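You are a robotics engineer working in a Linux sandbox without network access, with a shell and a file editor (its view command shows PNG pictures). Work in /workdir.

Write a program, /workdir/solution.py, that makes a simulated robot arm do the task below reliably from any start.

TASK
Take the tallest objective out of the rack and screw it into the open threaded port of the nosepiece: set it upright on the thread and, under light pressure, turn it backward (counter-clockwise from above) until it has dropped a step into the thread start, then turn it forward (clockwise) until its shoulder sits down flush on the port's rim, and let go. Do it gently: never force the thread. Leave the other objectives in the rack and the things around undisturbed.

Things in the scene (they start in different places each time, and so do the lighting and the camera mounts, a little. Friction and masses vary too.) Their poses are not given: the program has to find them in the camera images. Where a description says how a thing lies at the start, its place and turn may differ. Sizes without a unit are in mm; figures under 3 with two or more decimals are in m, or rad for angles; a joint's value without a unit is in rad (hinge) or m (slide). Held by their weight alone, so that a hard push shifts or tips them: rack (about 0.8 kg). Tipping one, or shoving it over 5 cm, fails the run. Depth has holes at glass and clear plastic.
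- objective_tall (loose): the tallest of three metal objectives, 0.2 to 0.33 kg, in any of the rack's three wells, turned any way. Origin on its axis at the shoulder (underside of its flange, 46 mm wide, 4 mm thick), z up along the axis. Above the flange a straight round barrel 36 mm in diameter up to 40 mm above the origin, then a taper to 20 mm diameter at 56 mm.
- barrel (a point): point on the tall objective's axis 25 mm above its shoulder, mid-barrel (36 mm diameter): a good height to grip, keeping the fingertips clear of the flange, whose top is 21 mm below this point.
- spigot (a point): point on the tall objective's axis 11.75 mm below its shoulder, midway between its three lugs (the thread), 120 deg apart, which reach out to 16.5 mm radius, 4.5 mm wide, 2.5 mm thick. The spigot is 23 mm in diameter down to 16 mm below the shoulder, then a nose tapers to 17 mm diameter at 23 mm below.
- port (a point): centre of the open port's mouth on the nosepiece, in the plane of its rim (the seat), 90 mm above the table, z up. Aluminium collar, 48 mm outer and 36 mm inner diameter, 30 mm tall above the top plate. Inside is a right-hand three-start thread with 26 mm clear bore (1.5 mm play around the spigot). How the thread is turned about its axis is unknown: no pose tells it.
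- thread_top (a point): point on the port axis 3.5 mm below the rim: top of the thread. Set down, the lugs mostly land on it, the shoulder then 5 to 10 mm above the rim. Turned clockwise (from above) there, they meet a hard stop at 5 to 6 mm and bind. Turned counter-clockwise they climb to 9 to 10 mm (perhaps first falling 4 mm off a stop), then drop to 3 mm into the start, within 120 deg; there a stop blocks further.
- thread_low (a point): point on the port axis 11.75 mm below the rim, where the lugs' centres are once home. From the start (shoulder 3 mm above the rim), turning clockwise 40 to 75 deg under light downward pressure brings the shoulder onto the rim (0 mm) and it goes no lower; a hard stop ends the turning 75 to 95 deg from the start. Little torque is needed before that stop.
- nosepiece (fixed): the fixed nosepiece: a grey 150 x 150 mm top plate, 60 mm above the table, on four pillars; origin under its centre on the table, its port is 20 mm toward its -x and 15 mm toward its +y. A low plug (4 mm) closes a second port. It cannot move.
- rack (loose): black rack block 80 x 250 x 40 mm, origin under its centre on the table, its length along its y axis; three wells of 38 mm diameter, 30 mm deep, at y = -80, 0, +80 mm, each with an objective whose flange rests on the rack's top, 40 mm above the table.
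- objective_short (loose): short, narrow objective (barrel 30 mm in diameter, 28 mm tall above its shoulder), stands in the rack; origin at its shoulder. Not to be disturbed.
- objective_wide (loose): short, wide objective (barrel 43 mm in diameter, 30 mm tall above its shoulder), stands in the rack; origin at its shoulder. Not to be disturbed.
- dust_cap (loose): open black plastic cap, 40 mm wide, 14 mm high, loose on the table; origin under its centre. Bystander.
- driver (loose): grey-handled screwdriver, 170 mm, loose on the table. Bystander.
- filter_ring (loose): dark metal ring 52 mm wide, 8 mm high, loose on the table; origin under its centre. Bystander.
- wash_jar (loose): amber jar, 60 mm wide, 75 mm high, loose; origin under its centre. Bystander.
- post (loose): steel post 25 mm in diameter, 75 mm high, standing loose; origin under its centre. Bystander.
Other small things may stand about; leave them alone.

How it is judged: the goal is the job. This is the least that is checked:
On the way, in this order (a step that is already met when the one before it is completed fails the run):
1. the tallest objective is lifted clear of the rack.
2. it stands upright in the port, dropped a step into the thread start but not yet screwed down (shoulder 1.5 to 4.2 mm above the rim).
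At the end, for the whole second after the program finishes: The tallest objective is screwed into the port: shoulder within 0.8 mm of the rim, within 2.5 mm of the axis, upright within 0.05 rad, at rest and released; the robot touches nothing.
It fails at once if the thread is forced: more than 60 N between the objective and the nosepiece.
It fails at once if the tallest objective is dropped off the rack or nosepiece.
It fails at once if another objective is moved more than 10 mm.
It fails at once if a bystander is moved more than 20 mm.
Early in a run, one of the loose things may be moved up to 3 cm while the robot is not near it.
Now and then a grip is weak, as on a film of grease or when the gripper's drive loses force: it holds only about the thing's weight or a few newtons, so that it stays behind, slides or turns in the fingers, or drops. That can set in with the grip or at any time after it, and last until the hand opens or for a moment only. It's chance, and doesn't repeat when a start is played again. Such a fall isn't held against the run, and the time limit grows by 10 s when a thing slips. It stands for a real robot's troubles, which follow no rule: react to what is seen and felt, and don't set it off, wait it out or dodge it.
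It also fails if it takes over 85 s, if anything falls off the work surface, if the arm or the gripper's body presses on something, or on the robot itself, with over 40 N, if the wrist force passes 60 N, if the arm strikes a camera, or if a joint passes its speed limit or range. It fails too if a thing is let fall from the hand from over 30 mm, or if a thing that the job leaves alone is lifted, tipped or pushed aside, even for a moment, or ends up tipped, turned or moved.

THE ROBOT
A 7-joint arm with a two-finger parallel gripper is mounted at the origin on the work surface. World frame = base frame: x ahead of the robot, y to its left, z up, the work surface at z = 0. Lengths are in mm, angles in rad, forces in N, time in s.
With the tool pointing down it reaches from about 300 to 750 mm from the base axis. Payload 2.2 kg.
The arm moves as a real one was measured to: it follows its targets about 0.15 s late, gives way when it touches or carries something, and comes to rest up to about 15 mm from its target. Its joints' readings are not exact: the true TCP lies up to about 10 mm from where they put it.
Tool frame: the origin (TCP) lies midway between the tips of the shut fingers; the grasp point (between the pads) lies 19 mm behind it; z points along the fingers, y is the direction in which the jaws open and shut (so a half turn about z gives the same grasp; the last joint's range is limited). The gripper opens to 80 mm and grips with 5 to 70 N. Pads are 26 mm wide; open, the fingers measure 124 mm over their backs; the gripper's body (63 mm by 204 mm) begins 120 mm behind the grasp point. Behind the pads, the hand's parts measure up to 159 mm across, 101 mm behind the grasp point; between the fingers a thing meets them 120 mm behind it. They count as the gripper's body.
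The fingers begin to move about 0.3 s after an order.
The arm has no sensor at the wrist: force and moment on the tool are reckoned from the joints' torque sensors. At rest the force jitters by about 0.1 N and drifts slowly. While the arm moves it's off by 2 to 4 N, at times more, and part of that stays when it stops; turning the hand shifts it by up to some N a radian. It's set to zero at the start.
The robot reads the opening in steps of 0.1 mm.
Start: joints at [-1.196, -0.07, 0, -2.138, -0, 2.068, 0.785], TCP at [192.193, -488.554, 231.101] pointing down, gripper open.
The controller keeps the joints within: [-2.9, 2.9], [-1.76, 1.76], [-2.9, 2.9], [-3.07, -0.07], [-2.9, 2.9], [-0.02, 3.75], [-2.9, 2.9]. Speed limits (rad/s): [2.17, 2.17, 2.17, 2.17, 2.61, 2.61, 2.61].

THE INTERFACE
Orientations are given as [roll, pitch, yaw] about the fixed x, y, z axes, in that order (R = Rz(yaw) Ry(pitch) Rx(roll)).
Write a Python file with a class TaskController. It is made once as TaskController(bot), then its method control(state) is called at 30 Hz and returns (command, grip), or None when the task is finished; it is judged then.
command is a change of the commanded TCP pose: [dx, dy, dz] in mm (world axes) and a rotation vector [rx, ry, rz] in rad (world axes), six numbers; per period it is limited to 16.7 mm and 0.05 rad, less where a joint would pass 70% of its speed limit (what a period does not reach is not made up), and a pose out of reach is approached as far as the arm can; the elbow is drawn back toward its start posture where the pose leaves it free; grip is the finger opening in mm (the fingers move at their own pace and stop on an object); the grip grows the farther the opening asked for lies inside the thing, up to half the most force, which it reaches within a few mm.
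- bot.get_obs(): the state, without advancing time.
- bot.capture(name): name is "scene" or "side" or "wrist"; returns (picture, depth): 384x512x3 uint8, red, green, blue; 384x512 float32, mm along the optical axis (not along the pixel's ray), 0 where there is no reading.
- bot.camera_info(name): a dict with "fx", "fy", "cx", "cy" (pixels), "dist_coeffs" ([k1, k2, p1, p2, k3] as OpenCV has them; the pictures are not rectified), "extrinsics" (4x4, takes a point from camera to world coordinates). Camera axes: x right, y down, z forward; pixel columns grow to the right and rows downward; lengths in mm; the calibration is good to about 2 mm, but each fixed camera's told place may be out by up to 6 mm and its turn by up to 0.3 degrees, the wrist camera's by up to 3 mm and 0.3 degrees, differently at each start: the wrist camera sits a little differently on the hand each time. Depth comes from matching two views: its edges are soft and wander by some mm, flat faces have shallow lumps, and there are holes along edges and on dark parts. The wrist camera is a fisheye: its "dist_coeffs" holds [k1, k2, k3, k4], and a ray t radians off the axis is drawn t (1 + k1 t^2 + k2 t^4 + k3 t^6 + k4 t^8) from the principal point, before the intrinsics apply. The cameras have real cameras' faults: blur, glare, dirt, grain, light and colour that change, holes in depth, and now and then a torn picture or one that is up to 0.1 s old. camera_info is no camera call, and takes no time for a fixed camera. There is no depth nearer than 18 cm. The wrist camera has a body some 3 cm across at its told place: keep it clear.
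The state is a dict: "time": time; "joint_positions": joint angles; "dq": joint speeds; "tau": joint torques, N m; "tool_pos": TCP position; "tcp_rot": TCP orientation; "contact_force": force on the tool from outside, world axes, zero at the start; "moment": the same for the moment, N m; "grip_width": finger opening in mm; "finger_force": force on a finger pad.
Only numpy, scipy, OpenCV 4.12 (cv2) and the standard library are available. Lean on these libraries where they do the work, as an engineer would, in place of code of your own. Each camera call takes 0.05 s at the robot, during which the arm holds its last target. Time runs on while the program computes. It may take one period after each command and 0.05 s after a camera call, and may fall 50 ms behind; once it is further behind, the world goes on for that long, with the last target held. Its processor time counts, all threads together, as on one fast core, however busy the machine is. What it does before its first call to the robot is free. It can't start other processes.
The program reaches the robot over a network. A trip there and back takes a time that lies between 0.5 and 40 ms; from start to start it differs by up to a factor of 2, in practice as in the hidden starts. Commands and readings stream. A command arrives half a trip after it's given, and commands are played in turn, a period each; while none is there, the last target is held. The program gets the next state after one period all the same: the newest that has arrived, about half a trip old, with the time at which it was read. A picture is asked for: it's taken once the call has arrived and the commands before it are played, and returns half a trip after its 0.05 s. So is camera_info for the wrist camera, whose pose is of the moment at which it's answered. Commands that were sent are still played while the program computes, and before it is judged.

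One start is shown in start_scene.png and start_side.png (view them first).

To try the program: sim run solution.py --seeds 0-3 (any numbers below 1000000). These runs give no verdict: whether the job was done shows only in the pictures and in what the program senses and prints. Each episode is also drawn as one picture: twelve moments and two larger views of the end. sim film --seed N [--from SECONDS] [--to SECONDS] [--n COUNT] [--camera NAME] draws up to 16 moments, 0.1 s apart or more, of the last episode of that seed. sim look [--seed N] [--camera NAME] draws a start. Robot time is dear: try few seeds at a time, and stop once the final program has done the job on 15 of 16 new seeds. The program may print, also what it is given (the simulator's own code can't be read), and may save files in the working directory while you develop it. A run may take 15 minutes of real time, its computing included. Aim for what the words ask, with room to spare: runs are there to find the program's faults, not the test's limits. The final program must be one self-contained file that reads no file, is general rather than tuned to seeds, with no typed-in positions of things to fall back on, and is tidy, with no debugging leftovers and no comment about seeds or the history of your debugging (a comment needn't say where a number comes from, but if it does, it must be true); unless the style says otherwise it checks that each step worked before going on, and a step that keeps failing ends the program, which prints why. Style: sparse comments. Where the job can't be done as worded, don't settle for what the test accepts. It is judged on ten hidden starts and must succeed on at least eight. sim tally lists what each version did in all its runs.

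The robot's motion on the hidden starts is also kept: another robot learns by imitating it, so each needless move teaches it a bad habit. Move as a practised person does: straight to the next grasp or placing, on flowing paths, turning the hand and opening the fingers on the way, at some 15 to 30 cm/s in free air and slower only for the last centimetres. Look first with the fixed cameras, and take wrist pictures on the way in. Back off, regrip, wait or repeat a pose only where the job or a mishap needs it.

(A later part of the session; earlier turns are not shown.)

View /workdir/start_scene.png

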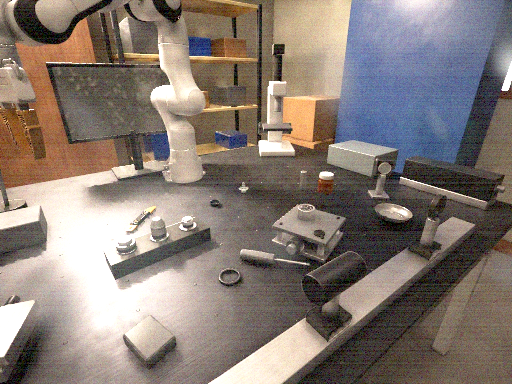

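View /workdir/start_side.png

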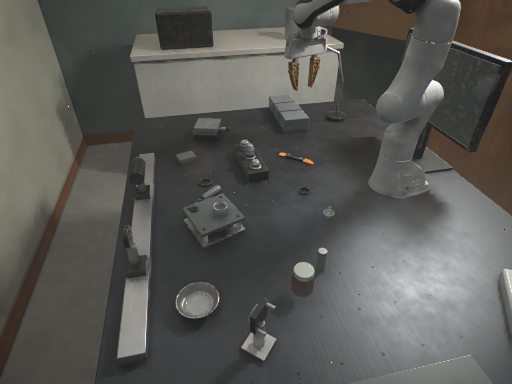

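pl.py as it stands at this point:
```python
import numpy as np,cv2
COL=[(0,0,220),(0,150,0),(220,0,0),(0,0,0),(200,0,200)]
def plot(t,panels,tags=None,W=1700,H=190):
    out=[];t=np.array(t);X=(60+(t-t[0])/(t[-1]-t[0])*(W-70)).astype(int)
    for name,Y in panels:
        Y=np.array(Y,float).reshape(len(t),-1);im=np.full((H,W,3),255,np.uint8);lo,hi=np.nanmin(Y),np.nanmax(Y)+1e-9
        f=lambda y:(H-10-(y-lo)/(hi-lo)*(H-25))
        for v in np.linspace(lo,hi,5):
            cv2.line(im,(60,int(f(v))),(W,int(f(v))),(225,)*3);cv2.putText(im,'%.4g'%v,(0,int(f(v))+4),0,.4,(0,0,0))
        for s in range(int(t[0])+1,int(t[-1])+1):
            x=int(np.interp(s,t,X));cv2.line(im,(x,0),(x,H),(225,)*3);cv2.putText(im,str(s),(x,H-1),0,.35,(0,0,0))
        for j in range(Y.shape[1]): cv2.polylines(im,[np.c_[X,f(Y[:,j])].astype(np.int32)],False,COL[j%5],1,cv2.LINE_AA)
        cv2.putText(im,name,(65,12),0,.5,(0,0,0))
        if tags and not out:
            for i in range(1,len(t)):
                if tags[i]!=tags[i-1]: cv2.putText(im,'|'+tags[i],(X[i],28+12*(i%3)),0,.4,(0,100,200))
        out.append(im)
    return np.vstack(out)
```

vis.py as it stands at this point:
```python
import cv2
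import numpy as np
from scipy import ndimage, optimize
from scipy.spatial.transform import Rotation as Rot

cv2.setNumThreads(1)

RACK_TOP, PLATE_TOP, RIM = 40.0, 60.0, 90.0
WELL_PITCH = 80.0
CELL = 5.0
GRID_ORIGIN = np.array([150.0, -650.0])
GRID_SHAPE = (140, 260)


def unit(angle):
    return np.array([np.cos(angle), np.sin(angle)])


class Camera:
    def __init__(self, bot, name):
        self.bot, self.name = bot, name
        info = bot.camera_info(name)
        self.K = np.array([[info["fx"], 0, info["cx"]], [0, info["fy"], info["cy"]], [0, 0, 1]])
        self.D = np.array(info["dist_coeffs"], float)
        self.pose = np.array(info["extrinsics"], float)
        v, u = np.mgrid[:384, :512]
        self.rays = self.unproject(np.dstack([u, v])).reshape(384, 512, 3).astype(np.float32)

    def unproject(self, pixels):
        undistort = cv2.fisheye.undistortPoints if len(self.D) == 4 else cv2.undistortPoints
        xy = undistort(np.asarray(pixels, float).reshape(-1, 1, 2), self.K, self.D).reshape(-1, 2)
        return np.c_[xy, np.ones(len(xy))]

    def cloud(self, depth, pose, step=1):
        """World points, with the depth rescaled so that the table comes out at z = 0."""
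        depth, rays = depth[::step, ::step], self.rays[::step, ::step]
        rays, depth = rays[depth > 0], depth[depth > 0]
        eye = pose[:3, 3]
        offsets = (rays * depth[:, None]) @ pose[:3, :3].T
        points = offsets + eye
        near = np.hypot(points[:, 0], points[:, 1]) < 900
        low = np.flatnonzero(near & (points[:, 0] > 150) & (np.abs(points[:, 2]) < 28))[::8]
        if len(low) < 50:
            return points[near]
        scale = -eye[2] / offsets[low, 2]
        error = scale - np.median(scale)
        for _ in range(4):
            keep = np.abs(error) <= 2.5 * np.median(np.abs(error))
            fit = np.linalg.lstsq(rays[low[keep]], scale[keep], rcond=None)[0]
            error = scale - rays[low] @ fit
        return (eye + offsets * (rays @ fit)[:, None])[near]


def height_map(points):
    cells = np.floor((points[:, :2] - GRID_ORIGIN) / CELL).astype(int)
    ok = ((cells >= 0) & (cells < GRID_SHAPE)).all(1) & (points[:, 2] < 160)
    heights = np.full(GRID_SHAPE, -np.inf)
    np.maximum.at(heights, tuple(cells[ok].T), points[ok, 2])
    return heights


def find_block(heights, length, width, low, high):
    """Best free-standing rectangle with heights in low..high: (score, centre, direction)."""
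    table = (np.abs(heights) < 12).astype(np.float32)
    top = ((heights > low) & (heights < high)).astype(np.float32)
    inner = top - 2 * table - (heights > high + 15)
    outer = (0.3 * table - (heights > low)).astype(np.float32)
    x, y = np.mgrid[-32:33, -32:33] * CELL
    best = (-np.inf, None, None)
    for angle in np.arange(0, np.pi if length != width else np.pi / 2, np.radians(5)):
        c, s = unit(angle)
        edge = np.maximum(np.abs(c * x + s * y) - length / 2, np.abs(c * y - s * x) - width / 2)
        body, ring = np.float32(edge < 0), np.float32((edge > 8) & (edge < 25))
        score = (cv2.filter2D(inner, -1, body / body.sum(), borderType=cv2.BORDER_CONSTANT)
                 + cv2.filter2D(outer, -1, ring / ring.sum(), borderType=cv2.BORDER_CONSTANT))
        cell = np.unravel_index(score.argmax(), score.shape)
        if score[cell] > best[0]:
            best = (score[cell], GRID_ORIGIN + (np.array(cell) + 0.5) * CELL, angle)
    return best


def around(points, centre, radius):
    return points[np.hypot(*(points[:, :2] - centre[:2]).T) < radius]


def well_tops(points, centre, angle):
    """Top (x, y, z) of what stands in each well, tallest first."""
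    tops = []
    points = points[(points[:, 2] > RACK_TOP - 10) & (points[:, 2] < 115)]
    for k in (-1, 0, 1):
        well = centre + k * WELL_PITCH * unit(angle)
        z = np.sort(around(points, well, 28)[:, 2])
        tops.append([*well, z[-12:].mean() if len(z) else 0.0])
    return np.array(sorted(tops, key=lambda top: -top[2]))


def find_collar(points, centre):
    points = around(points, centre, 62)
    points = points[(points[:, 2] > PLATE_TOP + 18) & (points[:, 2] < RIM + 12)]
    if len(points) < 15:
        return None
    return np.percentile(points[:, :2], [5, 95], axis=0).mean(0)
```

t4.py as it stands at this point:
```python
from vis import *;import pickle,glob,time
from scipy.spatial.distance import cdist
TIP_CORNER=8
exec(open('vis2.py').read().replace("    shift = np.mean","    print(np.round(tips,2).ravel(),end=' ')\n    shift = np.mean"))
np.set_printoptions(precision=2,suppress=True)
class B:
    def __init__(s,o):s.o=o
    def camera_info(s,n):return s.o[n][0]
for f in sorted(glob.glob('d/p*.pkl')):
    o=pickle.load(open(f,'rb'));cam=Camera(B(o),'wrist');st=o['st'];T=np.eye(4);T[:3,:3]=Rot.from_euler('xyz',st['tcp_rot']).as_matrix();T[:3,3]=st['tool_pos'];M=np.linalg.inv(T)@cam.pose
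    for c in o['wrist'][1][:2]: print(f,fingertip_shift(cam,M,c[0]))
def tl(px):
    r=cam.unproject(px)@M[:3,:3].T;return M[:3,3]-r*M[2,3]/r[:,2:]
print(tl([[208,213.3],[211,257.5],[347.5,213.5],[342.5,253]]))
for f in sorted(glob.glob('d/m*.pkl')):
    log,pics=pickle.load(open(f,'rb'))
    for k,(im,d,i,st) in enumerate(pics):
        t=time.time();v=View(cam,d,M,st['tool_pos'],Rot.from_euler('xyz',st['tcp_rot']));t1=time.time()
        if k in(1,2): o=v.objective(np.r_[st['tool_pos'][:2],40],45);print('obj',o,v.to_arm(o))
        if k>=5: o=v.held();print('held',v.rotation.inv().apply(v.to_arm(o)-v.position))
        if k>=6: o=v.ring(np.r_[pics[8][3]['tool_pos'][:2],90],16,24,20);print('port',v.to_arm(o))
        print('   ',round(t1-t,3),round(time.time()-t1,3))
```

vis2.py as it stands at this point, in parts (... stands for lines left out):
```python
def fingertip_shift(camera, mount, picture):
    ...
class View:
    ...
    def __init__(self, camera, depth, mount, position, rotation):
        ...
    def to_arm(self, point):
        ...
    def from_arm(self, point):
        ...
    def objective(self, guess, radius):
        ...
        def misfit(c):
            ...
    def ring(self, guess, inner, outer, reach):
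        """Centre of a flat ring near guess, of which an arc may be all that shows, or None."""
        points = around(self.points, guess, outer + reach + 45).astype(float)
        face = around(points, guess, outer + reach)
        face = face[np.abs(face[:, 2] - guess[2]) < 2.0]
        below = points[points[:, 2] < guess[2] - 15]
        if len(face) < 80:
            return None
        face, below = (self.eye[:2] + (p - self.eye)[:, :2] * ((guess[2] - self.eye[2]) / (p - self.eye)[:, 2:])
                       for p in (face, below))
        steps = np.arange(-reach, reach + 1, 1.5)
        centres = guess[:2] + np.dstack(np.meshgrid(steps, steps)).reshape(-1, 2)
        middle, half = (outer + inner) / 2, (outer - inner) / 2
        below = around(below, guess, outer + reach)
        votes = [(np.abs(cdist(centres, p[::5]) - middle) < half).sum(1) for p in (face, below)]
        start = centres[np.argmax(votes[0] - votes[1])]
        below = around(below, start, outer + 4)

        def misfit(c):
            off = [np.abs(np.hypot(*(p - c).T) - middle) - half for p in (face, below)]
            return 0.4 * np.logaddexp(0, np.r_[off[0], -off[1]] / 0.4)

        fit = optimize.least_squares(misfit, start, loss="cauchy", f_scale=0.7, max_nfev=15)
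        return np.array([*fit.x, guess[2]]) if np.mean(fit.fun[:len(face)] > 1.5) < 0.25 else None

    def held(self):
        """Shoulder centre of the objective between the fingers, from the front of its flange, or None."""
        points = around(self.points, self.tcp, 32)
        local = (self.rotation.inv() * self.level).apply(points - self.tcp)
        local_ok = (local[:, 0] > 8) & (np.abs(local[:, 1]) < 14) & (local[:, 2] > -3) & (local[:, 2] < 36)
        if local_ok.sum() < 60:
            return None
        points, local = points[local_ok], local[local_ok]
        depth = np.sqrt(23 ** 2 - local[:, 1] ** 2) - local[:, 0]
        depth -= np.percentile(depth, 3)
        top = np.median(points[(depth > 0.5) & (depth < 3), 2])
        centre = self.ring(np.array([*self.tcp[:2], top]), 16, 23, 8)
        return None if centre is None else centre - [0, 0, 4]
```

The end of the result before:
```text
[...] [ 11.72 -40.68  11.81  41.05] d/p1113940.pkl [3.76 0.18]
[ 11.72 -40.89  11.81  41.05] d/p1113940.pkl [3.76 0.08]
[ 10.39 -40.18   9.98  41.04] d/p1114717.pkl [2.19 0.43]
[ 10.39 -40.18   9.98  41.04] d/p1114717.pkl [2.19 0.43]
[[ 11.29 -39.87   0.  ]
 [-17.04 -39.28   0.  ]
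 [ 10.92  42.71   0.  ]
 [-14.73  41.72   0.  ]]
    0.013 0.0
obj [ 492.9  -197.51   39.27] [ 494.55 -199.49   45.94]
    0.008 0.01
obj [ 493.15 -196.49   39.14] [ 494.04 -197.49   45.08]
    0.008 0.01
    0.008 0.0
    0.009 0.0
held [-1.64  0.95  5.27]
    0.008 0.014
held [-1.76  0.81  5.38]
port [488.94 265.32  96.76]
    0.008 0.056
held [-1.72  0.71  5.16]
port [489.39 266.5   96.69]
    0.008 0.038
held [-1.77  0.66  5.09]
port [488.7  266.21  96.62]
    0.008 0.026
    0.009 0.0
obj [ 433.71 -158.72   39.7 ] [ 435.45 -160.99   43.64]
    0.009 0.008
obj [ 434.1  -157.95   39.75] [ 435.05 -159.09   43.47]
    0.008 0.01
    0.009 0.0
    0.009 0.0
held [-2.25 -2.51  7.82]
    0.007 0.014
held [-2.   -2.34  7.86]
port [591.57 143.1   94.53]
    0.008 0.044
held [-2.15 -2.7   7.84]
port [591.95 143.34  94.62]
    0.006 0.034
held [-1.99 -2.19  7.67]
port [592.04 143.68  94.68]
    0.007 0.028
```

```bash
cd /workdir; python3 - <<'E'
a=open('vis.py').read()
a=a.replace("from scipy.spatial.transform","from scipy.spatial.distance import cdist\nfrom scipy.spatial.transform")
a=a.replace("GRID_SHAPE = (140, 260)\n",'''GRID_SHAPE = (140, 260)

DT, LAG = 1 / 30, 0.2
LINKS = [(0, 333, 0), (0, 0, -1), (0, 316, 1), (82.5, 0, 1), (-82.5, 384, -1), (0, 0, 1), (88, 0, 1)]
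STICTION = np.array([0, 0.003, 0, 0.002, 0, 0.013, 0])  # rad by which a target must lead its joint

TIP_CORNER = 12.0  # tool x of the fingertips' front corners
GRIP_HEIGHT = 8.0  # fingertips above the shoulder
OPEN, BARREL, FIRM = 56.0, 36.0, 28.0
TURNING_GRIP = 14.0  # N: the pads slip before the thread can be forced
PRESSURE = 6.0  # N, the objective's weight included
STOP_TORQUE = 0.25  # N m


class Failure(Exception):
    pass
''')
b=open('vis2.py').read().replace("p[::5]","p[::12]").replace("reach + 1, 1.5","reach + 1, 2.0")
c='''

def attitude(pose):
    return Rot.from_rotvec([pose[3], pose[4], 0]) * Rot.from_euler("xyz", [np.pi, 0, pose[5]])


def jacobian(joints, tcp):
    frame, origin, columns = np.eye(3), np.zeros(3), []
    for (a, d, twist), angle in zip(LINKS, joints):
        origin = origin + a * frame[:, 0]
        frame = frame @ Rot.from_euler("XZ", [twist * np.pi / 2, angle]).as_matrix()
        origin = origin + d * frame[:, 2]
        columns.append([*np.cross(frame[:, 2], tcp - origin), *frame[:, 2]])
    return np.array(columns).T


class Arm:
    """Follows a sum of overlapping smooth strokes in (x, y, z, tilt x, tilt y, yaw)."""

    def __init__(self, state):
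        self.readings, self.plans, self.strokes = deque(maxlen=30), deque(maxlen=30), []
        self.read(state)
        self.plan = np.array([*self.position, 0, 0, state["tcp_rot"][2]])
        self.goal = self.plan.copy()
        self.sent = self.position, self.rotation
        self.trim, self.error, self.lead = np.zeros(6), np.zeros(6), np.zeros(7)
        self.servo = np.ones(6)

    def read(self, state):
        self.state, self.time = state, state["time"]
        self.position = np.array(state["tool_pos"], float)
        self.rotation = Rot.from_euler("xyz", state["tcp_rot"])
        if not self.readings or self.time > self.readings[-1]["time"]:
            self.readings.append(state)

    def mean(self, key, count):
        return np.mean([state[key] for state in list(self.readings)[-count:]], 0)

    def pose_at(self, time):
        times = [state["time"] for state in self.readings]
        time = np.clip(time, times[0], times[-1])
        turns = Rot.from_euler("xyz", [state["tcp_rot"] for state in self.readings])
        return interpolate(time, times, [state["tool_pos"] for state in self.readings]), Slerp(times, turns)(time)

    def go(self, seconds, xy=None, z=None, tilt=None, yaw=None):
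        goal = self.goal.copy()
        for part, value in ((slice(0, 2), xy), (2, z), (slice(3, 5), tilt), (5, yaw)):
            if value is not None:
                goal[part] = value
        shares = np.diff(-np.cos(np.linspace(0, np.pi, max(2, round(seconds / DT) + 1)))) / 2
        self.strokes.append(deque(np.outer(shares, goal - self.goal)))
        self.goal = goal

    def halt(self):
        self.strokes, self.goal = [], self.plan.copy()

    def remaining(self):
        return DT * max(map(len, self.strokes), default=0)

    def rebase(self):
        """Make the present place the planned one without moving the target."""
        self.halt()
        shift = self.position - self.plan[:3]
        self.plan[:3] += shift
        self.goal[:3] += shift
        self.trim[:3] -= shift
        self.plans.clear()

    def command(self):
        step = sum((stroke.popleft() for stroke in self.strokes), np.zeros(6))
        self.strokes = [stroke for stroke in self.strokes if stroke]
        self.plan = self.plan + step
        self.plans.append((self.time, self.plan))

        due = interpolate(self.time - LAG, *zip(*self.plans))
        speed = (due - interpolate(self.time - LAG - 0.15, *zip(*self.plans)))[:3] / 0.15
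        speed = np.maximum(np.abs(speed), np.abs(step[:3]) / DT)
        sideways = np.hypot(*speed[:2])
        self.error = np.r_[due[:3] - self.position, (attitude(due) * self.rotation.inv()).as_rotvec()]
        calm = 1 / (1 + (np.array([sideways, sideways, speed[2], sideways / 3, sideways / 3, 0]) / 40) ** 2)
        change = np.array([3.0, 3.0, 2.5, 1.5, 1.5, 0]) * self.servo * calm * self.error * DT
        # Tilt is trimmed about the wrist, whose joints are the ones that stick.
        change[:3] += np.cross(change[3:], self.rotation.apply([0, 0, 150]))
        self.trim += change

        J = jacobian(self.state["joint_positions"], self.position)
        if self.servo[2]:
            wanted = np.linalg.pinv(J) @ step
            self.lead = np.clip(self.lead + np.clip(wanted / 0.001, -0.5, 0.5), -1, 1)
        offset = self.trim + J @ (STICTION * self.lead)
        move = np.r_[self.plan[:3] + offset[:3] - self.sent[0],
                     (Rot.from_rotvec(offset[3:]) * attitude(self.plan) * self.sent[1].inv()).as_rotvec()]
        move /= max(1, np.linalg.norm(move[:3]) / 16, np.linalg.norm(move[3:]) / 0.048)
        self.sent = self.sent[0] + move[:3], Rot.from_rotvec(move[3:]) * self.sent[1]
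        return move


def interpolate(time, times, values):
    return np.array([np.interp(time, times, column) for column in np.transpose(values)])


def bearing(point):
    return np.arctan2(point[1], point[0])


class TaskController:
    def __init__(self, bot):
        self.bot = bot
        self.fixed = [Camera(bot, name) for name in ("scene", "side")]
        self.wrist = Camera(bot, "wrist")
        self.arm = Arm(bot.get_obs())
        hand = np.eye(4)
        hand[:3, :3], hand[:3, 3] = self.arm.rotation.as_matrix(), self.arm.position
        self.mount = np.linalg.inv(hand) @ self.wrist.pose
        self.grip = 80.0
        self.steps = self.job()

    def control(self, state):
        self.arm.read(state)
        try:
            next(self.steps)
        except StopIteration:
            return None
        except Failure as reason:
            print("Stopped:", reason)
            return None
        return self.arm.command(), self.grip

    def wait(self, seconds):
        for _ in range(round(seconds / DT)):
            yield

    def until_left(self, seconds=0.0):
        while self.arm.remaining() > seconds:
            yield

    def travel_time(self, xy):
        return 0.5 + np.linalg.norm(xy[:2] - self.arm.goal[:2]) / 240

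    def look(self):
        depth = self.bot.capture("wrist")[1]
        self.arm.read(self.bot.get_obs())
        return View(self.wrist, depth, self.mount, *self.arm.pose_at(self.arm.time - 0.05))

    def calibrate(self):
        for _ in range(3):
            shift = fingertip_shift(self.wrist, self.mount, self.bot.capture("wrist")[0])
            if shift is not None:
                self.mount[:2, 3] -= shift
                return

    def survey(self):
        clouds = []
        for _ in range(4):
            clouds += [camera.cloud(self.bot.capture(camera.name)[1], camera.pose) for camera in self.fixed]
            points = np.vstack(clouds)
            heights = height_map(points)
            rack_score, *rack = find_block(heights, 250, 80, 28, 100)
            plate_score, plate, _ = find_block(heights, 150, 150, 50, 95)
            tops, port = well_tops(points, *rack), find_collar(points, plate)
            if min(rack_score, plate_score) > 0.6 and port is not None and tops[0, 2] > tops[1, 2] + 6:
                return np.array([*tops[0, :2], RACK_TOP]), np.array([*port, RIM])
        raise Failure("the rack with its tallest objective and the nosepiece were not both found")

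    def job(self):
        self.calibrate()
        place, port = self.survey()
        yield from self.pick(place)
        yield from self.carry(port)
        yield from self.set_down()
        yield from self.thread()
        yield from self.leave()

    def pick(self, place):
        arm = self.arm
        arm.go(self.travel_time(place), xy=place[:2], yaw=bearing(place) + 0.25)
        arm.go(arm.remaining() + 0.5, z=place[2] + 85)
        yield from self.until_left(0.7)
        view = self.look()
        found = view.objective(place, 50)
        arm.go(0.5, xy=view.to_arm(found + [0, 0, 40])[:2], tilt=view.tilt)
        yield from self.until_left()
        view = self.look()
        found = view.objective(found, 15)
        target = view.to_arm([*found[:2], place[2] + GRIP_HEIGHT])
        arm.go(0.4, xy=target[:2], tilt=view.tilt)
        arm.go(1.0, z=target[2] + 1)
        yield from self.until_left()
        self.grip = FIRM
        yield from self.wait(0.5)
        arm.servo[:] = 0
        yield from self.wait(0.3)

    def carry(self, port):
        arm = self.arm
        arm.rebase()
        arm.servo[:] = 1
        arm.go(1.1, z=arm.goal[2] + 95)
        yield from self.until_left(0.45)
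        arm.go(self.travel_time(port), xy=port[:2], yaw=bearing(port) + 0.5)
        yield from self.until_left(0.35)
        view = self.look()
        found, held = view.ring(port, 16, 24, 26), view.held()
        self.in_hand = view.rotation.inv().apply(view.to_arm(held) - view.position)
        self.aim(view, found, 33, 0.6)
        yield from self.until_left()
        yield from self.wait(0.2)
        view = self.look()
        found, held = view.ring(found, 16, 24, 12), view.held()
        self.in_hand = view.rotation.inv().apply(view.to_arm(held) - view.position)
        self.aim(view, found, 26, 0.4)
        yield from self.wait(0.3)

    def aim(self, view, port, gap, seconds):
        self.port, self.seat = port, view.to_arm(port)
        hand = attitude([0, 0, 0, *view.tilt, self.arm.goal[5]])
        target = view.to_arm(port + [0, 0, gap]) - hand.apply(self.in_hand)
        self.arm.go(seconds, xy=target[:2], z=target[2], tilt=view.tilt)

    def gap(self):
        return (self.arm.position + self.arm.rotation.apply(self.in_hand) - self.seat)[2]

    def load(self):
        return self.arm.mean("contact_force", 2)[2] - self.hanging

    def press(self, turn_rate=0.0, force=PRESSURE):
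        speed = np.clip(3.5 * (self.load() - force), -20, 30)
        self.arm.go(DT, z=self.arm.goal[2] + speed * DT, yaw=self.arm.goal[5] + turn_rate * DT)

    def set_down(self):
        arm = self.arm
        self.hanging = arm.mean("contact_force", 10)[2]
        arm.servo[2] = 0
        for _ in range(90):
            self.press()
            yield
            if self.load() > 4:
                break
        arm.servo[:] = 0
        self.grip = 34.0
        for _ in range(20):
            self.press()
            yield
        self.look().held()

    def thread(self):
        yield from self.turn(0.6, 2.4)
        self.look().held()
        yield from self.turn(-0.6, 1.9)
        self.look().held()

    def turn(self, rate, limit):
        arm = self.arm
        start, bias = arm.goal[5], arm.mean("moment", 8)[2]
        peak = self.gap()
        n = 0
        while abs(arm.goal[5] - start) < limit:
            n += 1
            self.press(rate * min(1, n / 6))
            yield
            peak = max(peak, self.gap())
            if rate > 0 and self.gap() < 4.3 and peak - self.gap() > 3:
                break
            if n > 20 and -np.sign(rate) * (arm.mean("moment", 2)[2] - bias) > 0.35:
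                break
        for _ in range(12):
            self.press()
            yield

    def leave(self):
        self.grip = OPEN
        for _ in range(18):
            self.press(force=2.5)
            yield
        self.arm.rebase()
        self.arm.servo[:] = 1
        self.arm.go(0.8, z=self.arm.goal[2] + 75)
        yield from self.wait(1.1)
        self.look().objective(self.port, 10)
'''
s=(a+b+c).replace("import cv2\n","from collections import deque\n\nimport cv2\n",1).replace("Rotation as Rot","Rotation as Rot, Slerp")
s=s.replace("        arm.go(arm.remaining() + 0.5, z","        self.grip = OPEN\n        arm.go(arm.remaining() + 0.5, z")
open('solution.py','w').write(s)
E
cat > tail.py <<'E'

import pickle
np.set_printoptions(precision=2,suppress=True)
_T=TaskController;_me=[None]
def _wrap(n):
    f=getattr(View,n)
    def g(s,*a,**k):
        r=f(s,*a,**k)
        if n=='ring' and a[2]==23: return r
        x=''
        if r is not None and np.shape(r)==(3,): x=s.rotation.inv().apply(s.to_arm(r)-s.position) if n=='held' else s.to_arm(r)
        _me[0].notes.append(f'{_me[0].arm.time:.2f} {n} {r} {x}');return r
    setattr(View,n,g)
for _n in('objective','ring','held','gap','lying'):
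    if hasattr(View,_n):_wrap(_n)
class _Bot:
    def __init__(s,b):s.b=b;s.pics=[];s.get_obs=b.get_obs;s.camera_info=b.camera_info
    def capture(s,n):
        r=s.b.capture(n);s.pics.append((n,r,s.b.get_obs()));return r
class TaskController(_T):
    def __init__(s,bot):
        _me[0]=s;s.notes=[];super().__init__(_Bot(bot));s.log=[]
    def hook(s,r,tag): return r
    def control(s,st):
        try: r=super().control(st)
        except Exception:
            import traceback;print(traceback.format_exc());r=None
        k=int(s.fixed[0].pose[0,3]*1000)
        if r is None:
            pickle.dump((s.log,s.bot.pics,s.mount,s.notes,[c.pose for c in s.fixed]),open(f'/workdir/d/r{k}.pkl','wb'));print('log',k,'|',s.notes[-1]);return r
        g=s.steps;tag=[]
        while g is not None: tag.append(g.gi_code.co_name);g=g.gi_yieldfrom
        tag='.'.join(t for t in tag[1:] if t not in('wait','until_left'))
        s.log.append((st,s.arm.plan.copy(),s.arm.error.copy(),s.arm.sent[0].copy(),s.gap() if getattr(s,'seat',None) is not None else 40,tag,s.grip))
        return s.hook(r,tag)
E
cat > show.py <<'E'
import sys,pickle;from pl import *
from scipy.spatial.transform import Rotation as Rot
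out=[]
for k in sys.argv[1:]:
    log,pics,mount,notes,_=pickle.load(open(f'd/r{k}.pkl','rb'));print(k,*notes,sep='\n')
    g=lambda k:np.array([l[0][k] for l in log]);c=lambda i:np.array([l[i] for l in log])
    out.append(plot(g('time'),[('gap',np.clip(c(4),-2,14)),('err',np.clip(c(2)[:,:3],-6,6)),('tilt err',np.clip(c(2)[:,3:5],-.04,.04)),('yaw',np.c_[np.unwrap(g('tcp_rot')[:,2]),c(1)[:,5]]),('F',g('contact_force')),('Mz,-tau7',np.c_[g('moment')[:,2],g('tau')[:,6]]),('grip',np.clip(np.c_[g('grip_width'),g('finger_force')],0,40))],list(c(5)),W=1900 if len(sys.argv)==2 else 1000,H=170))
cv2.imwrite('a.png',np.hstack(out))
E
cat solution.py tail.py > dev.py; sim run dev.py --seeds 0-1; python3 show.py 1095408 1098202
```

View /workdir/a.png

```text
seed 0: ran (17.0 s, 0.28 s of it while the program computed)
  peaks (forces smoothed over 0.04 s; joint_speed as a share of its limit): {'wrist_N': 6.79, 'joint_speed': 0.23}
  printed:
    log 1095408 | 15.69 objective [490.67 267.09  91.91] [492.45 267.04  98.73]
seed 1: ran (18.32 s, 0.28 s of it while the program computed)
  peaks (forces smoothed over 0.04 s; joint_speed as a share of its limit): {'wrist_N': 11.23, 'joint_speed': 0.24}
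  printed:
    log 1098202 | 17.02 objective [595.14 143.46  92.71] [597.24 142.67  97.36]
seed 0 drawn, picture: /workdir/pics/film_10_0.png
seed 1 drawn, picture: /workdir/pics/film_10_1.png
2 run
1095408
2.61 objective [ 493.73 -197.57   38.98] [ 495.21 -199.24   45.92]
3.38 objective [ 494.94 -196.14   39.26] [ 496.11 -197.3    45.55]
8.04 ring [489.53 267.78  90.  ] [490.57 267.8   96.78]
8.04 held [467.9  233.76 133.44] [-2.42  0.78  6.8 ]
8.90 ring [489.32 268.68  90.  ] [490.15 268.75  96.53]
8.90 held [485.86 268.35 122.53] [-2.29  0.41  6.84]
11.00 held [491.25 270.05  86.09] [-1.7  -0.61 19.85]
12.77 held [488.28 271.21  84.92] [-1.45 -1.02 15.33]
13.93 held [489.96 271.11  83.86] [-2.11 -1.82 15.81]
15.69 objective [490.67 267.09  91.91] [492.45 267.04  98.73]
1098202
2.58 objective [ 436.26 -160.19   39.77] [ 437.74 -162.09   43.2 ]
3.34 objective [ 435.82 -160.03   40.02] [ 436.98 -161.38   43.99]
7.47 ring [594.3  145.08  90.  ] [595.45 144.69  94.85]
7.47 held [554.36 108.09 133.84] [-2.12 -0.64  7.39]
8.34 ring [594.23 144.13  90.  ] [595.18 143.85  94.68]
8.34 held [592.46 145.61 122.6 ] [-1.56 -0.23  7.59]
10.50 held None 
13.73 held [591.78 146.17  83.9 ] [ 2.18 -1.57 23.24]
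15.26 held [593.13 146.26  86.85] [ 1.6  -0.56 17.49]
17.02 objective [595.14 143.46  92.71] [597.24 142.67  97.36]
```

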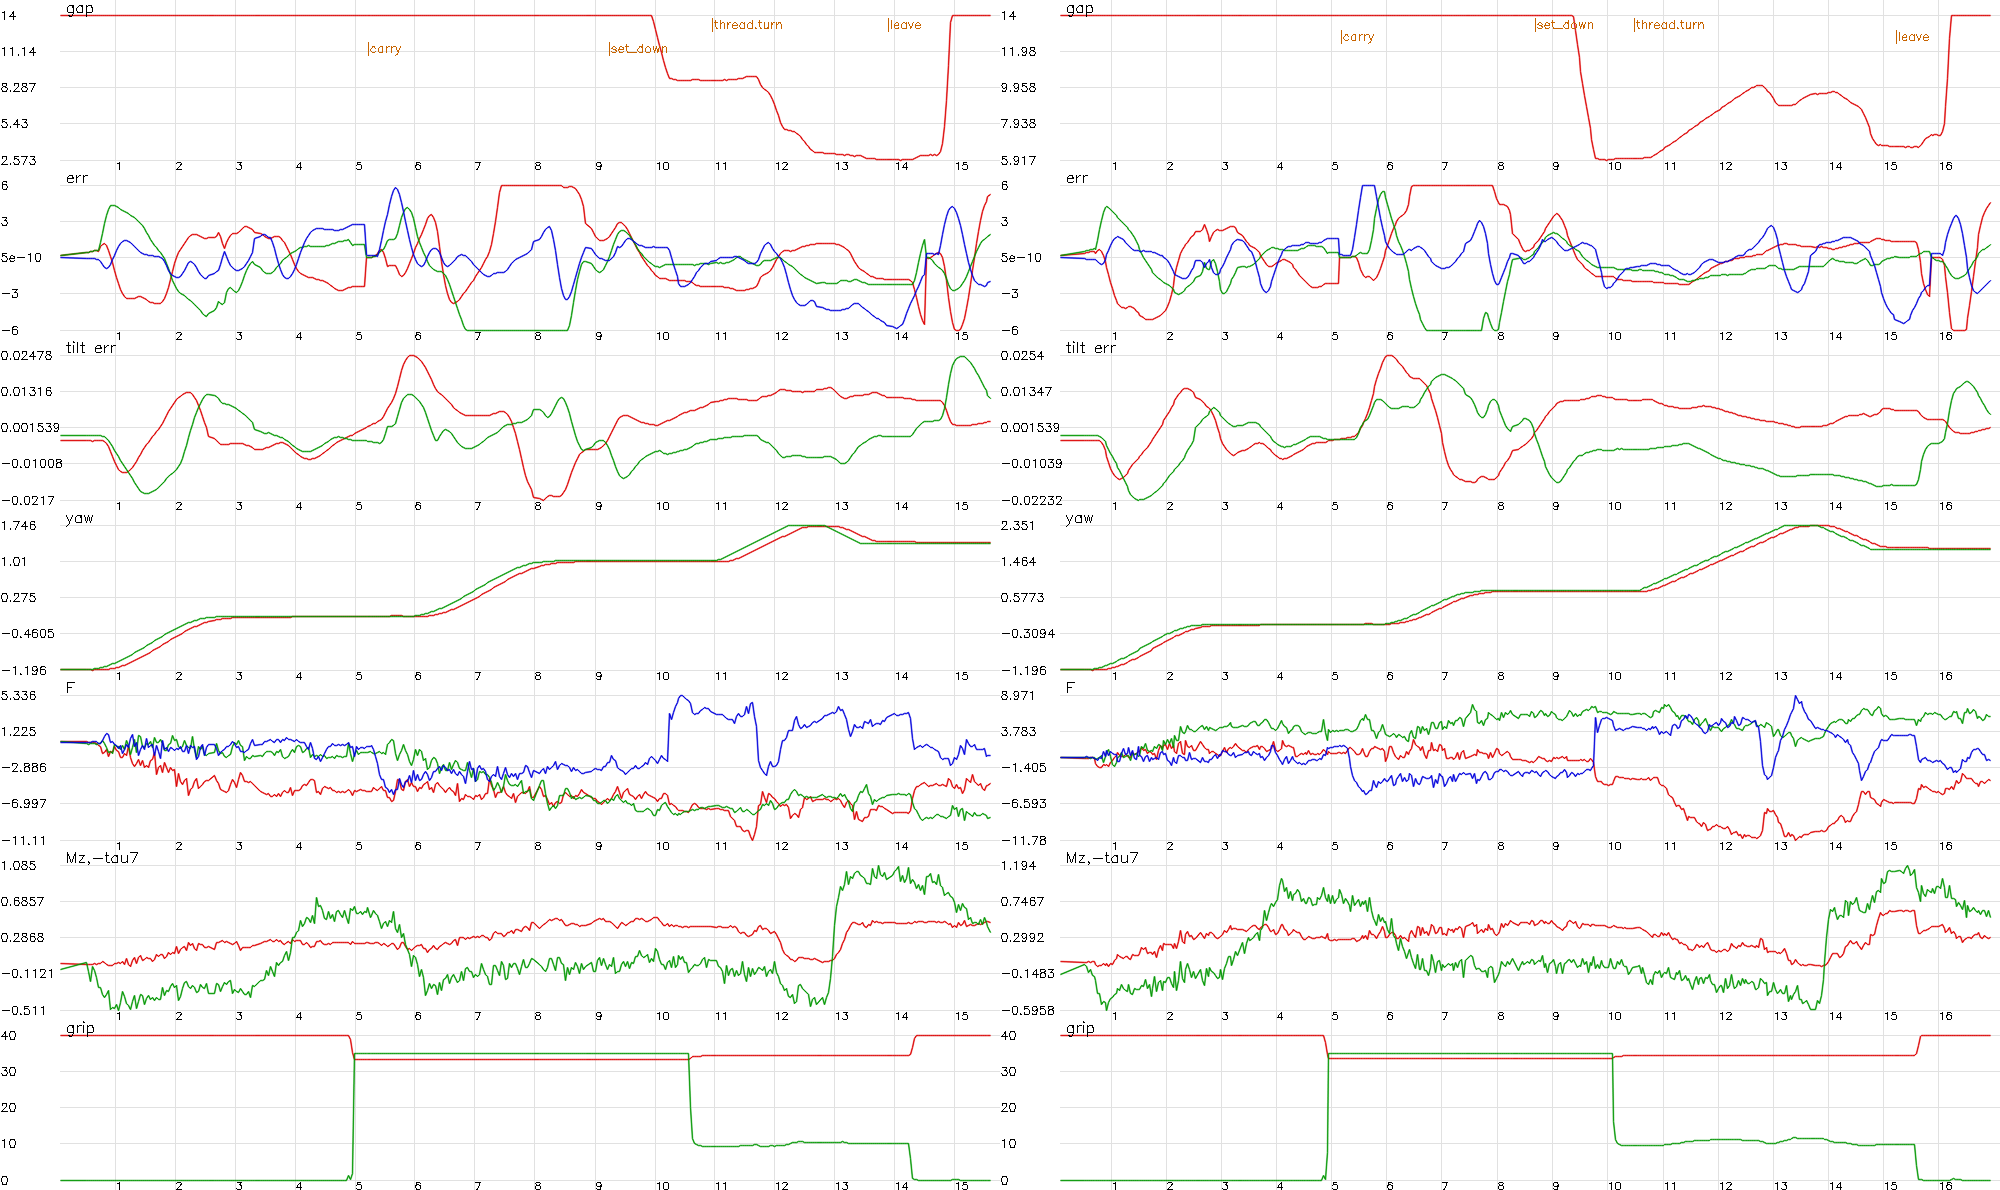

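```bash
cd /workdir; python3 - <<'E'
s=open('solution.py').read()
def rep(a,b):
    global s
    assert a in s,a
    s=s.replace(a,b)
rep("1 / 30, 0.2","1 / 30, 0.18")
rep("[0, 0.003, 0, 0.002, 0, 0.013, 0]","[0, 0.0025, 0, 0.002, 0.006, 0.011, 0]")
rep('''        if self.servo[2]:
            wanted = np.linalg.pinv(J) @ step
''','''        if self.servo[3]:
            wanted = np.linalg.pinv(J) @ (step + 2 * DT * self.servo * calm * self.error)
''')
rep('''OPEN, BARREL, FIRM = 56.0, 36.0, 28.0
TURNING_GRIP = 14.0  # N: the pads slip before the thread can be forced
''','''OPEN, FIRM = 56.0, 28.0
LIGHT = 33.8  # the pads slip on the barrel before the thread can be forced
''')
rep("STOP_TORQUE = 0.25  # N m","STOP_TORQUE = 0.2  # N m\nSTART_GAP, SEATED_GAP = 4.2, 0.7  # shoulder above the rim")
rep("class Failure(Exception):\n    pass\n","class Failure(Exception):\n    pass\n\n\nclass Mishap(Exception):\n    pass\n")
rep('''        points = around(self.points, self.tcp, 32)
''','''        points = around(self.points, self.tcp, 32)
        points = points[points[:, 2] > floor]
''')
rep("def held(self):","def held(self, floor):")
rep('''        return None if centre is None else centre - [0, 0, 4]
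''','''        return None if centre is None else centre - [0, 0, 4]

    def gap(self, port):
        """Height of the shoulder above the rim, from the flange and the plate around it, or None."""
        points = around(self.points, port, 42)
        r, z = np.hypot(*(points[:, :2] - port[:2]).T), points[:, 2]
        ahead = (points[:, :2] - port[:2]) @ self.rotation.apply([1, 0, 0])[:2] > 16
        flange = z[ahead & (r > 20.3) & (r < 22.3) & (z > RIM) & (z < RIM + 22)]
        plate = z[ahead & (r > 28) & (np.abs(z - PLATE_TOP) < 3)]
        if len(flange) < 15 or len(plate) < 50:
            return None
        return np.median(flange) - 4 - np.median(plate) - (RIM - PLATE_TOP)
''')
s=s[:s.index("    def job(self):")]
rep('''        self.grip = 80.0
''','''        self.grip = 80.0
        self.carried_width = self.port = self.seat = self.in_hand = self.hanging = None
''')
rep('''            next(self.steps)
''','''            if self.carried_width and state["grip_width"] < self.carried_width - 2:
                self.steps.throw(Mishap("the objective slipped out of the fingers"))
            else:
                next(self.steps)
''')
s+='''    def job(self):
        self.calibrate()
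        place, self.port = self.survey()
        for _ in range(4):
            try:
                yield from self.pick(place)
                yield from self.lift(place)
                yield from self.carry()
                yield from self.set_down()
                break
            except Mishap as reason:
                print("Recovering:", reason)
                self.carried_width = None
                self.grip = OPEN
                self.arm.halt()
                yield from self.wait(0.6)
                self.arm.servo[:] = 1
                self.arm.go(0.8, z=170)
                yield from self.wait(2)
                self.look()
                self.survey()
        else:
            raise Failure("the objective could not be brought to the port")
        yield from self.find_start()
        yield from self.screw_down()
        yield from self.leave()

    def sight(self, find, what):
        """Look until find(view) gives something."""
        for _ in range(4):
            view = self.look()
            found = find(view) if view.ok else None
            if found is not None:
                return view, found
            yield from self.wait(0.1)
        raise Mishap(f"{what} is not seen where it should be")

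    def pick(self, place):
        arm = self.arm
        self.grip = OPEN
        arm.go(self.travel_time(place), xy=place[:2], yaw=bearing(place) + 0.25)
        arm.go(arm.remaining() + 0.5, z=place[2] + 85)
        yield from self.until_left(0.7)
        view, found = yield from self.sight(lambda v: v.objective(place, 50), "the tall objective")
        arm.go(0.5, xy=view.to_arm(found + [0, 0, 20])[:2], tilt=view.tilt)
        yield from self.until_left()
        view, found = yield from self.sight(lambda v: v.objective(place, 50), "the tall objective")
        target = view.to_arm([*found[:2], place[2] + GRIP_HEIGHT])
        arm.go(0.4, xy=target[:2], tilt=view.tilt)
        if np.linalg.norm(target[:2] - arm.position[:2]) > 8:
            yield from self.until_left()
        arm.go(1.0, z=target[2])
        free = arm.mean("contact_force", 5)[2]
        for _ in self.until_left():
            if arm.mean("contact_force", 2)[2] - free > 10:
                raise Mishap("the fingers met something on the way down")
            yield
        yield from self.close(FIRM)
        self.carried_width = arm.state["grip_width"]

    def close(self, grip):
        arm = self.arm
        self.grip = grip
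        for _ in self.wait(1.5):
            yield
            width = arm.state["grip_width"]
            if width < 40:
                arm.servo[:] = 0
                if abs(arm.mean("grip_width", 4) - width) < 0.15:
                    break
        if not 31 < width < 38:
            raise Mishap("the fingers did not close on the barrel")

    def lift(self, place):
        arm = self.arm
        arm.rebase()
        arm.servo[:] = 1
        low = arm.goal[2]
        arm.go(1.2, z=low + RIM + 48 - place[2])
        yield from self.until_left(0.5)
        view, held = yield from self.sight(lambda v: v.held(place[2] + 2.5), "the lifted objective")
        slid = view.tcp[2] - held[2] - GRIP_HEIGHT
        if slid > 5:
            arm.halt()
            arm.go(0.7, z=low + slid)
            yield from self.until_left()
            raise Mishap("the objective slides in the fingers")

    def carry(self):
        arm = self.arm
        arm.go(self.travel_time(self.port), xy=self.port[:2], yaw=bearing(self.port) + 0.5)
        yield from self.until_left(0.3)
        yield from self.aim(reach=26, gap=33, seconds=0.6)
        yield from self.wait(0.75)
        yield from self.aim(reach=12, gap=26, seconds=0.4)
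        yield from self.wait(0.3)
        for _ in self.wait(1.5):
            if np.linalg.norm(self.offset()[:2]) < 1.8:
                break
            yield

    def aim(self, reach, gap, seconds):
        def both(view):
            found = view.ring(self.port, 16, 24, reach), view.held(RIM + 6)
            return None if any(item is None for item in found) else found

        view, (self.port, held) = yield from self.sight(both, "the port or the carried objective")
        self.seat = view.to_arm(self.port)
        self.in_hand = view.rotation.inv().apply(view.to_arm(held) - view.position)
        hand = attitude([0, 0, 0, *view.tilt, self.arm.goal[5]])
        target = self.seat + [0, 0, gap] - hand.apply(self.in_hand)
        self.arm.go(seconds, xy=target[:2], z=target[2], tilt=view.tilt)

    def offset(self):
        return self.arm.position + self.arm.rotation.apply(self.in_hand) - self.seat

    def gap(self):
        return self.offset()[2]

    def load(self):
        return self.arm.mean("contact_force", 2)[2] - self.hanging

    def press(self, turn_rate=0.0, force=PRESSURE):
        """One period of steady downward force, turning about the objective's own axis."""
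        arm = self.arm
        speed = np.clip(3.5 * (self.load() - force), -20, 30)
        swing = np.cross([0, 0, turn_rate * DT], arm.rotation.apply(self.in_hand))
        arm.go(DT, xy=arm.goal[:2] - swing[:2], z=arm.goal[2] + speed * DT, yaw=arm.goal[5] + turn_rate * DT)

    def sink(self, seconds):
        """Press until the objective rests on something."""
        gaps = deque(maxlen=5)
        for _ in self.wait(seconds):
            self.press()
            yield
            gaps.append(self.gap())
            if len(gaps) == 5 and gaps[0] - gaps[-1] < 0.2 and self.load() > PRESSURE - 1.5:
                return

    def set_down(self):
        arm = self.arm
        self.hanging = arm.mean("contact_force", 10)[2]
        arm.servo[2] = 0
        for _ in self.sink(4.0):
            if self.gap() < 11:
                arm.servo[:] = [0.3, 0.3, 0, 0, 0, 0]
                self.grip, self.carried_width = LIGHT, None
            yield

    def measure_gap(self):
        """Check the felt gap with the camera: they part when the barrel slides in the fingers."""
        def find(view):
            held = view.held(RIM + 1)
            return None if held is None else view.gap(held)

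        _, seen = yield from self.sight(find, "the objective's flange")
        if abs(seen - self.gap()) > 1.0:
            self.in_hand[2] += self.gap() - seen
        return (seen + self.gap()) / 2

    def turn(self, rate, angle, until=lambda: False):
        """Turn under pressure; true if a stop ended it."""
        arm = self.arm
        start, torques, way = arm.goal[5], [], np.sign(rate)
        while (left := angle - abs(arm.goal[5] - start)) > 0 and way * arm.state["joint_positions"][6] > -2.65:
            self.press(rate * min(1, (len(torques) + 1) / 6, 0.3 + left / 0.25))
            yield
            torques.append(-way * arm.mean("moment", 2)[2])
            blocked = len(torques) > 10 and torques[-1] - np.median(torques[-22:-7]) > STOP_TORQUE
            if blocked or until():
                # The hand lags its target: take that lead back so that it does not run on.
                lead = (attitude(arm.plan) * arm.rotation.inv()).as_rotvec()[2]
                arm.go(0.1, yaw=arm.goal[5] - (lead + way * 0.02 if blocked else lead / 2))
                return blocked
        return False

    def find_start(self):
        for _ in range(5):
            yield from self.turn(0.55, 2.4, until=lambda: self.load() < 2.5)
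            yield from self.sink(2.0)
            if (yield from self.measure_gap()) < START_GAP:
                return
        raise Failure("the objective did not drop into the thread start")

    def screw_down(self):
        yield from self.turn(-0.55, 1.9)
        yield from self.sink(1.0)
        yield from self.measure_gap()

    def leave(self):
        arm = self.arm
        self.grip = OPEN
        for _ in self.wait(0.35):
            self.press(force=2.5)
            yield
        yield from self.wait(0.15)
        arm.rebase()
        arm.servo[:] = 1
        arm.go(0.8, z=arm.goal[2] + 70)
        yield from self.wait(1.0)
        view = self.look()
        view.gap(view.objective(self.port, 10))
'''
open('solution.py','w').write(s)
E
cat solution.py tail.py > dev.py; sim run dev.py --seeds 1-2; python3 show.py 1098202 1114717
```

View /workdir/a.png

```text
seed 1: ran (19.38 s, 0.28 s of it while the program computed)
  peaks (forces smoothed over 0.04 s; joint_speed as a share of its limit): {'wrist_N': 7.06, 'joint_speed': 0.22}
  printed:
    log 1098202 | 18.08 gap -0.37427520751953125 
seed 2: ran (15.05 s, 0.33 s of it while the program computed)
  peaks (forces smoothed over 0.04 s; joint_speed as a share of its limit): {'wrist_N': 6.03, 'joint_speed': 0.21}
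  printed:
    log 1114717 | 13.70 gap 4.866729736328125 
seed 1 drawn, picture: /workdir/pics/film_12_1.png
seed 2 drawn, picture: /workdir/pics/film_12_2.png
2 run
1098202
2.58 objective [ 436.23 -160.27   39.71] [ 437.67 -162.16   43.14]
3.33 objective [ 436.01 -160.24   40.  ] [ 437.19 -161.57   43.94]
5.80 held [ 436.6  -166.05   78.84] [-2.98 -0.25  4.7 ]
7.50 ring [594.41 145.16  90.  ] [595.56 144.79  94.89]
7.50 held [557.21 112.51 136.41] [-3.25 -0.45  4.96]
8.29 ring [593.85 143.92  90.  ] [594.73 143.65  94.6 ]
8.29 held [591.64 145.58 122.81] [-2.83 -0.16  5.02]
11.06 held [594.55 145.43  98.21] [-2.73  0.19  4.92]
11.06 gap 6.554119110107422 
13.25 held [592.6  144.85  92.57] [-1.61  0.46  4.96]
13.25 gap 0.5540962219238281 
16.55 held [595.83 144.09  90.  ] [-2.16  0.52  4.97]
16.55 gap -1.1486320495605469 
18.08 objective [593.86 143.03  89.97] [595.58 142.4   94.49]
18.08 gap -0.37427520751953125 
1114717
2.60 objective [ 507.02 -215.72   39.84] [ 508.5  -218.09   42.4 ]
3.36 objective [ 506.62 -215.87   40.31] [ 507.84 -217.62   43.25]
5.82 held [ 507.48 -221.02   80.23] [-2.67  0.22  4.84]
7.72 ring [560.39 166.82  90.  ] [561.77 166.4   93.16]
7.72 held [540.79 140.65 138.43] [-2.87 -0.35  5.12]
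8.52 ring [560.74 166.16  90.  ] [561.77 165.91  93.31]
8.52 held [556.58 164.21 122.32] [-2.56  0.32  5.39]
11.32 held [561.68 166.81  95.76] [-2.1   0.22  5.45]
11.32 gap 3.5879669189453125 
12.18 held [562.07 166.84  95.1 ] [-2.05  0.8   5.29]
12.18 gap 3.3855209350585938 
13.70 objective [560.26 165.29  95.81] [562.39 164.75  99.08]
13.70 gap 4.866729736328125
```

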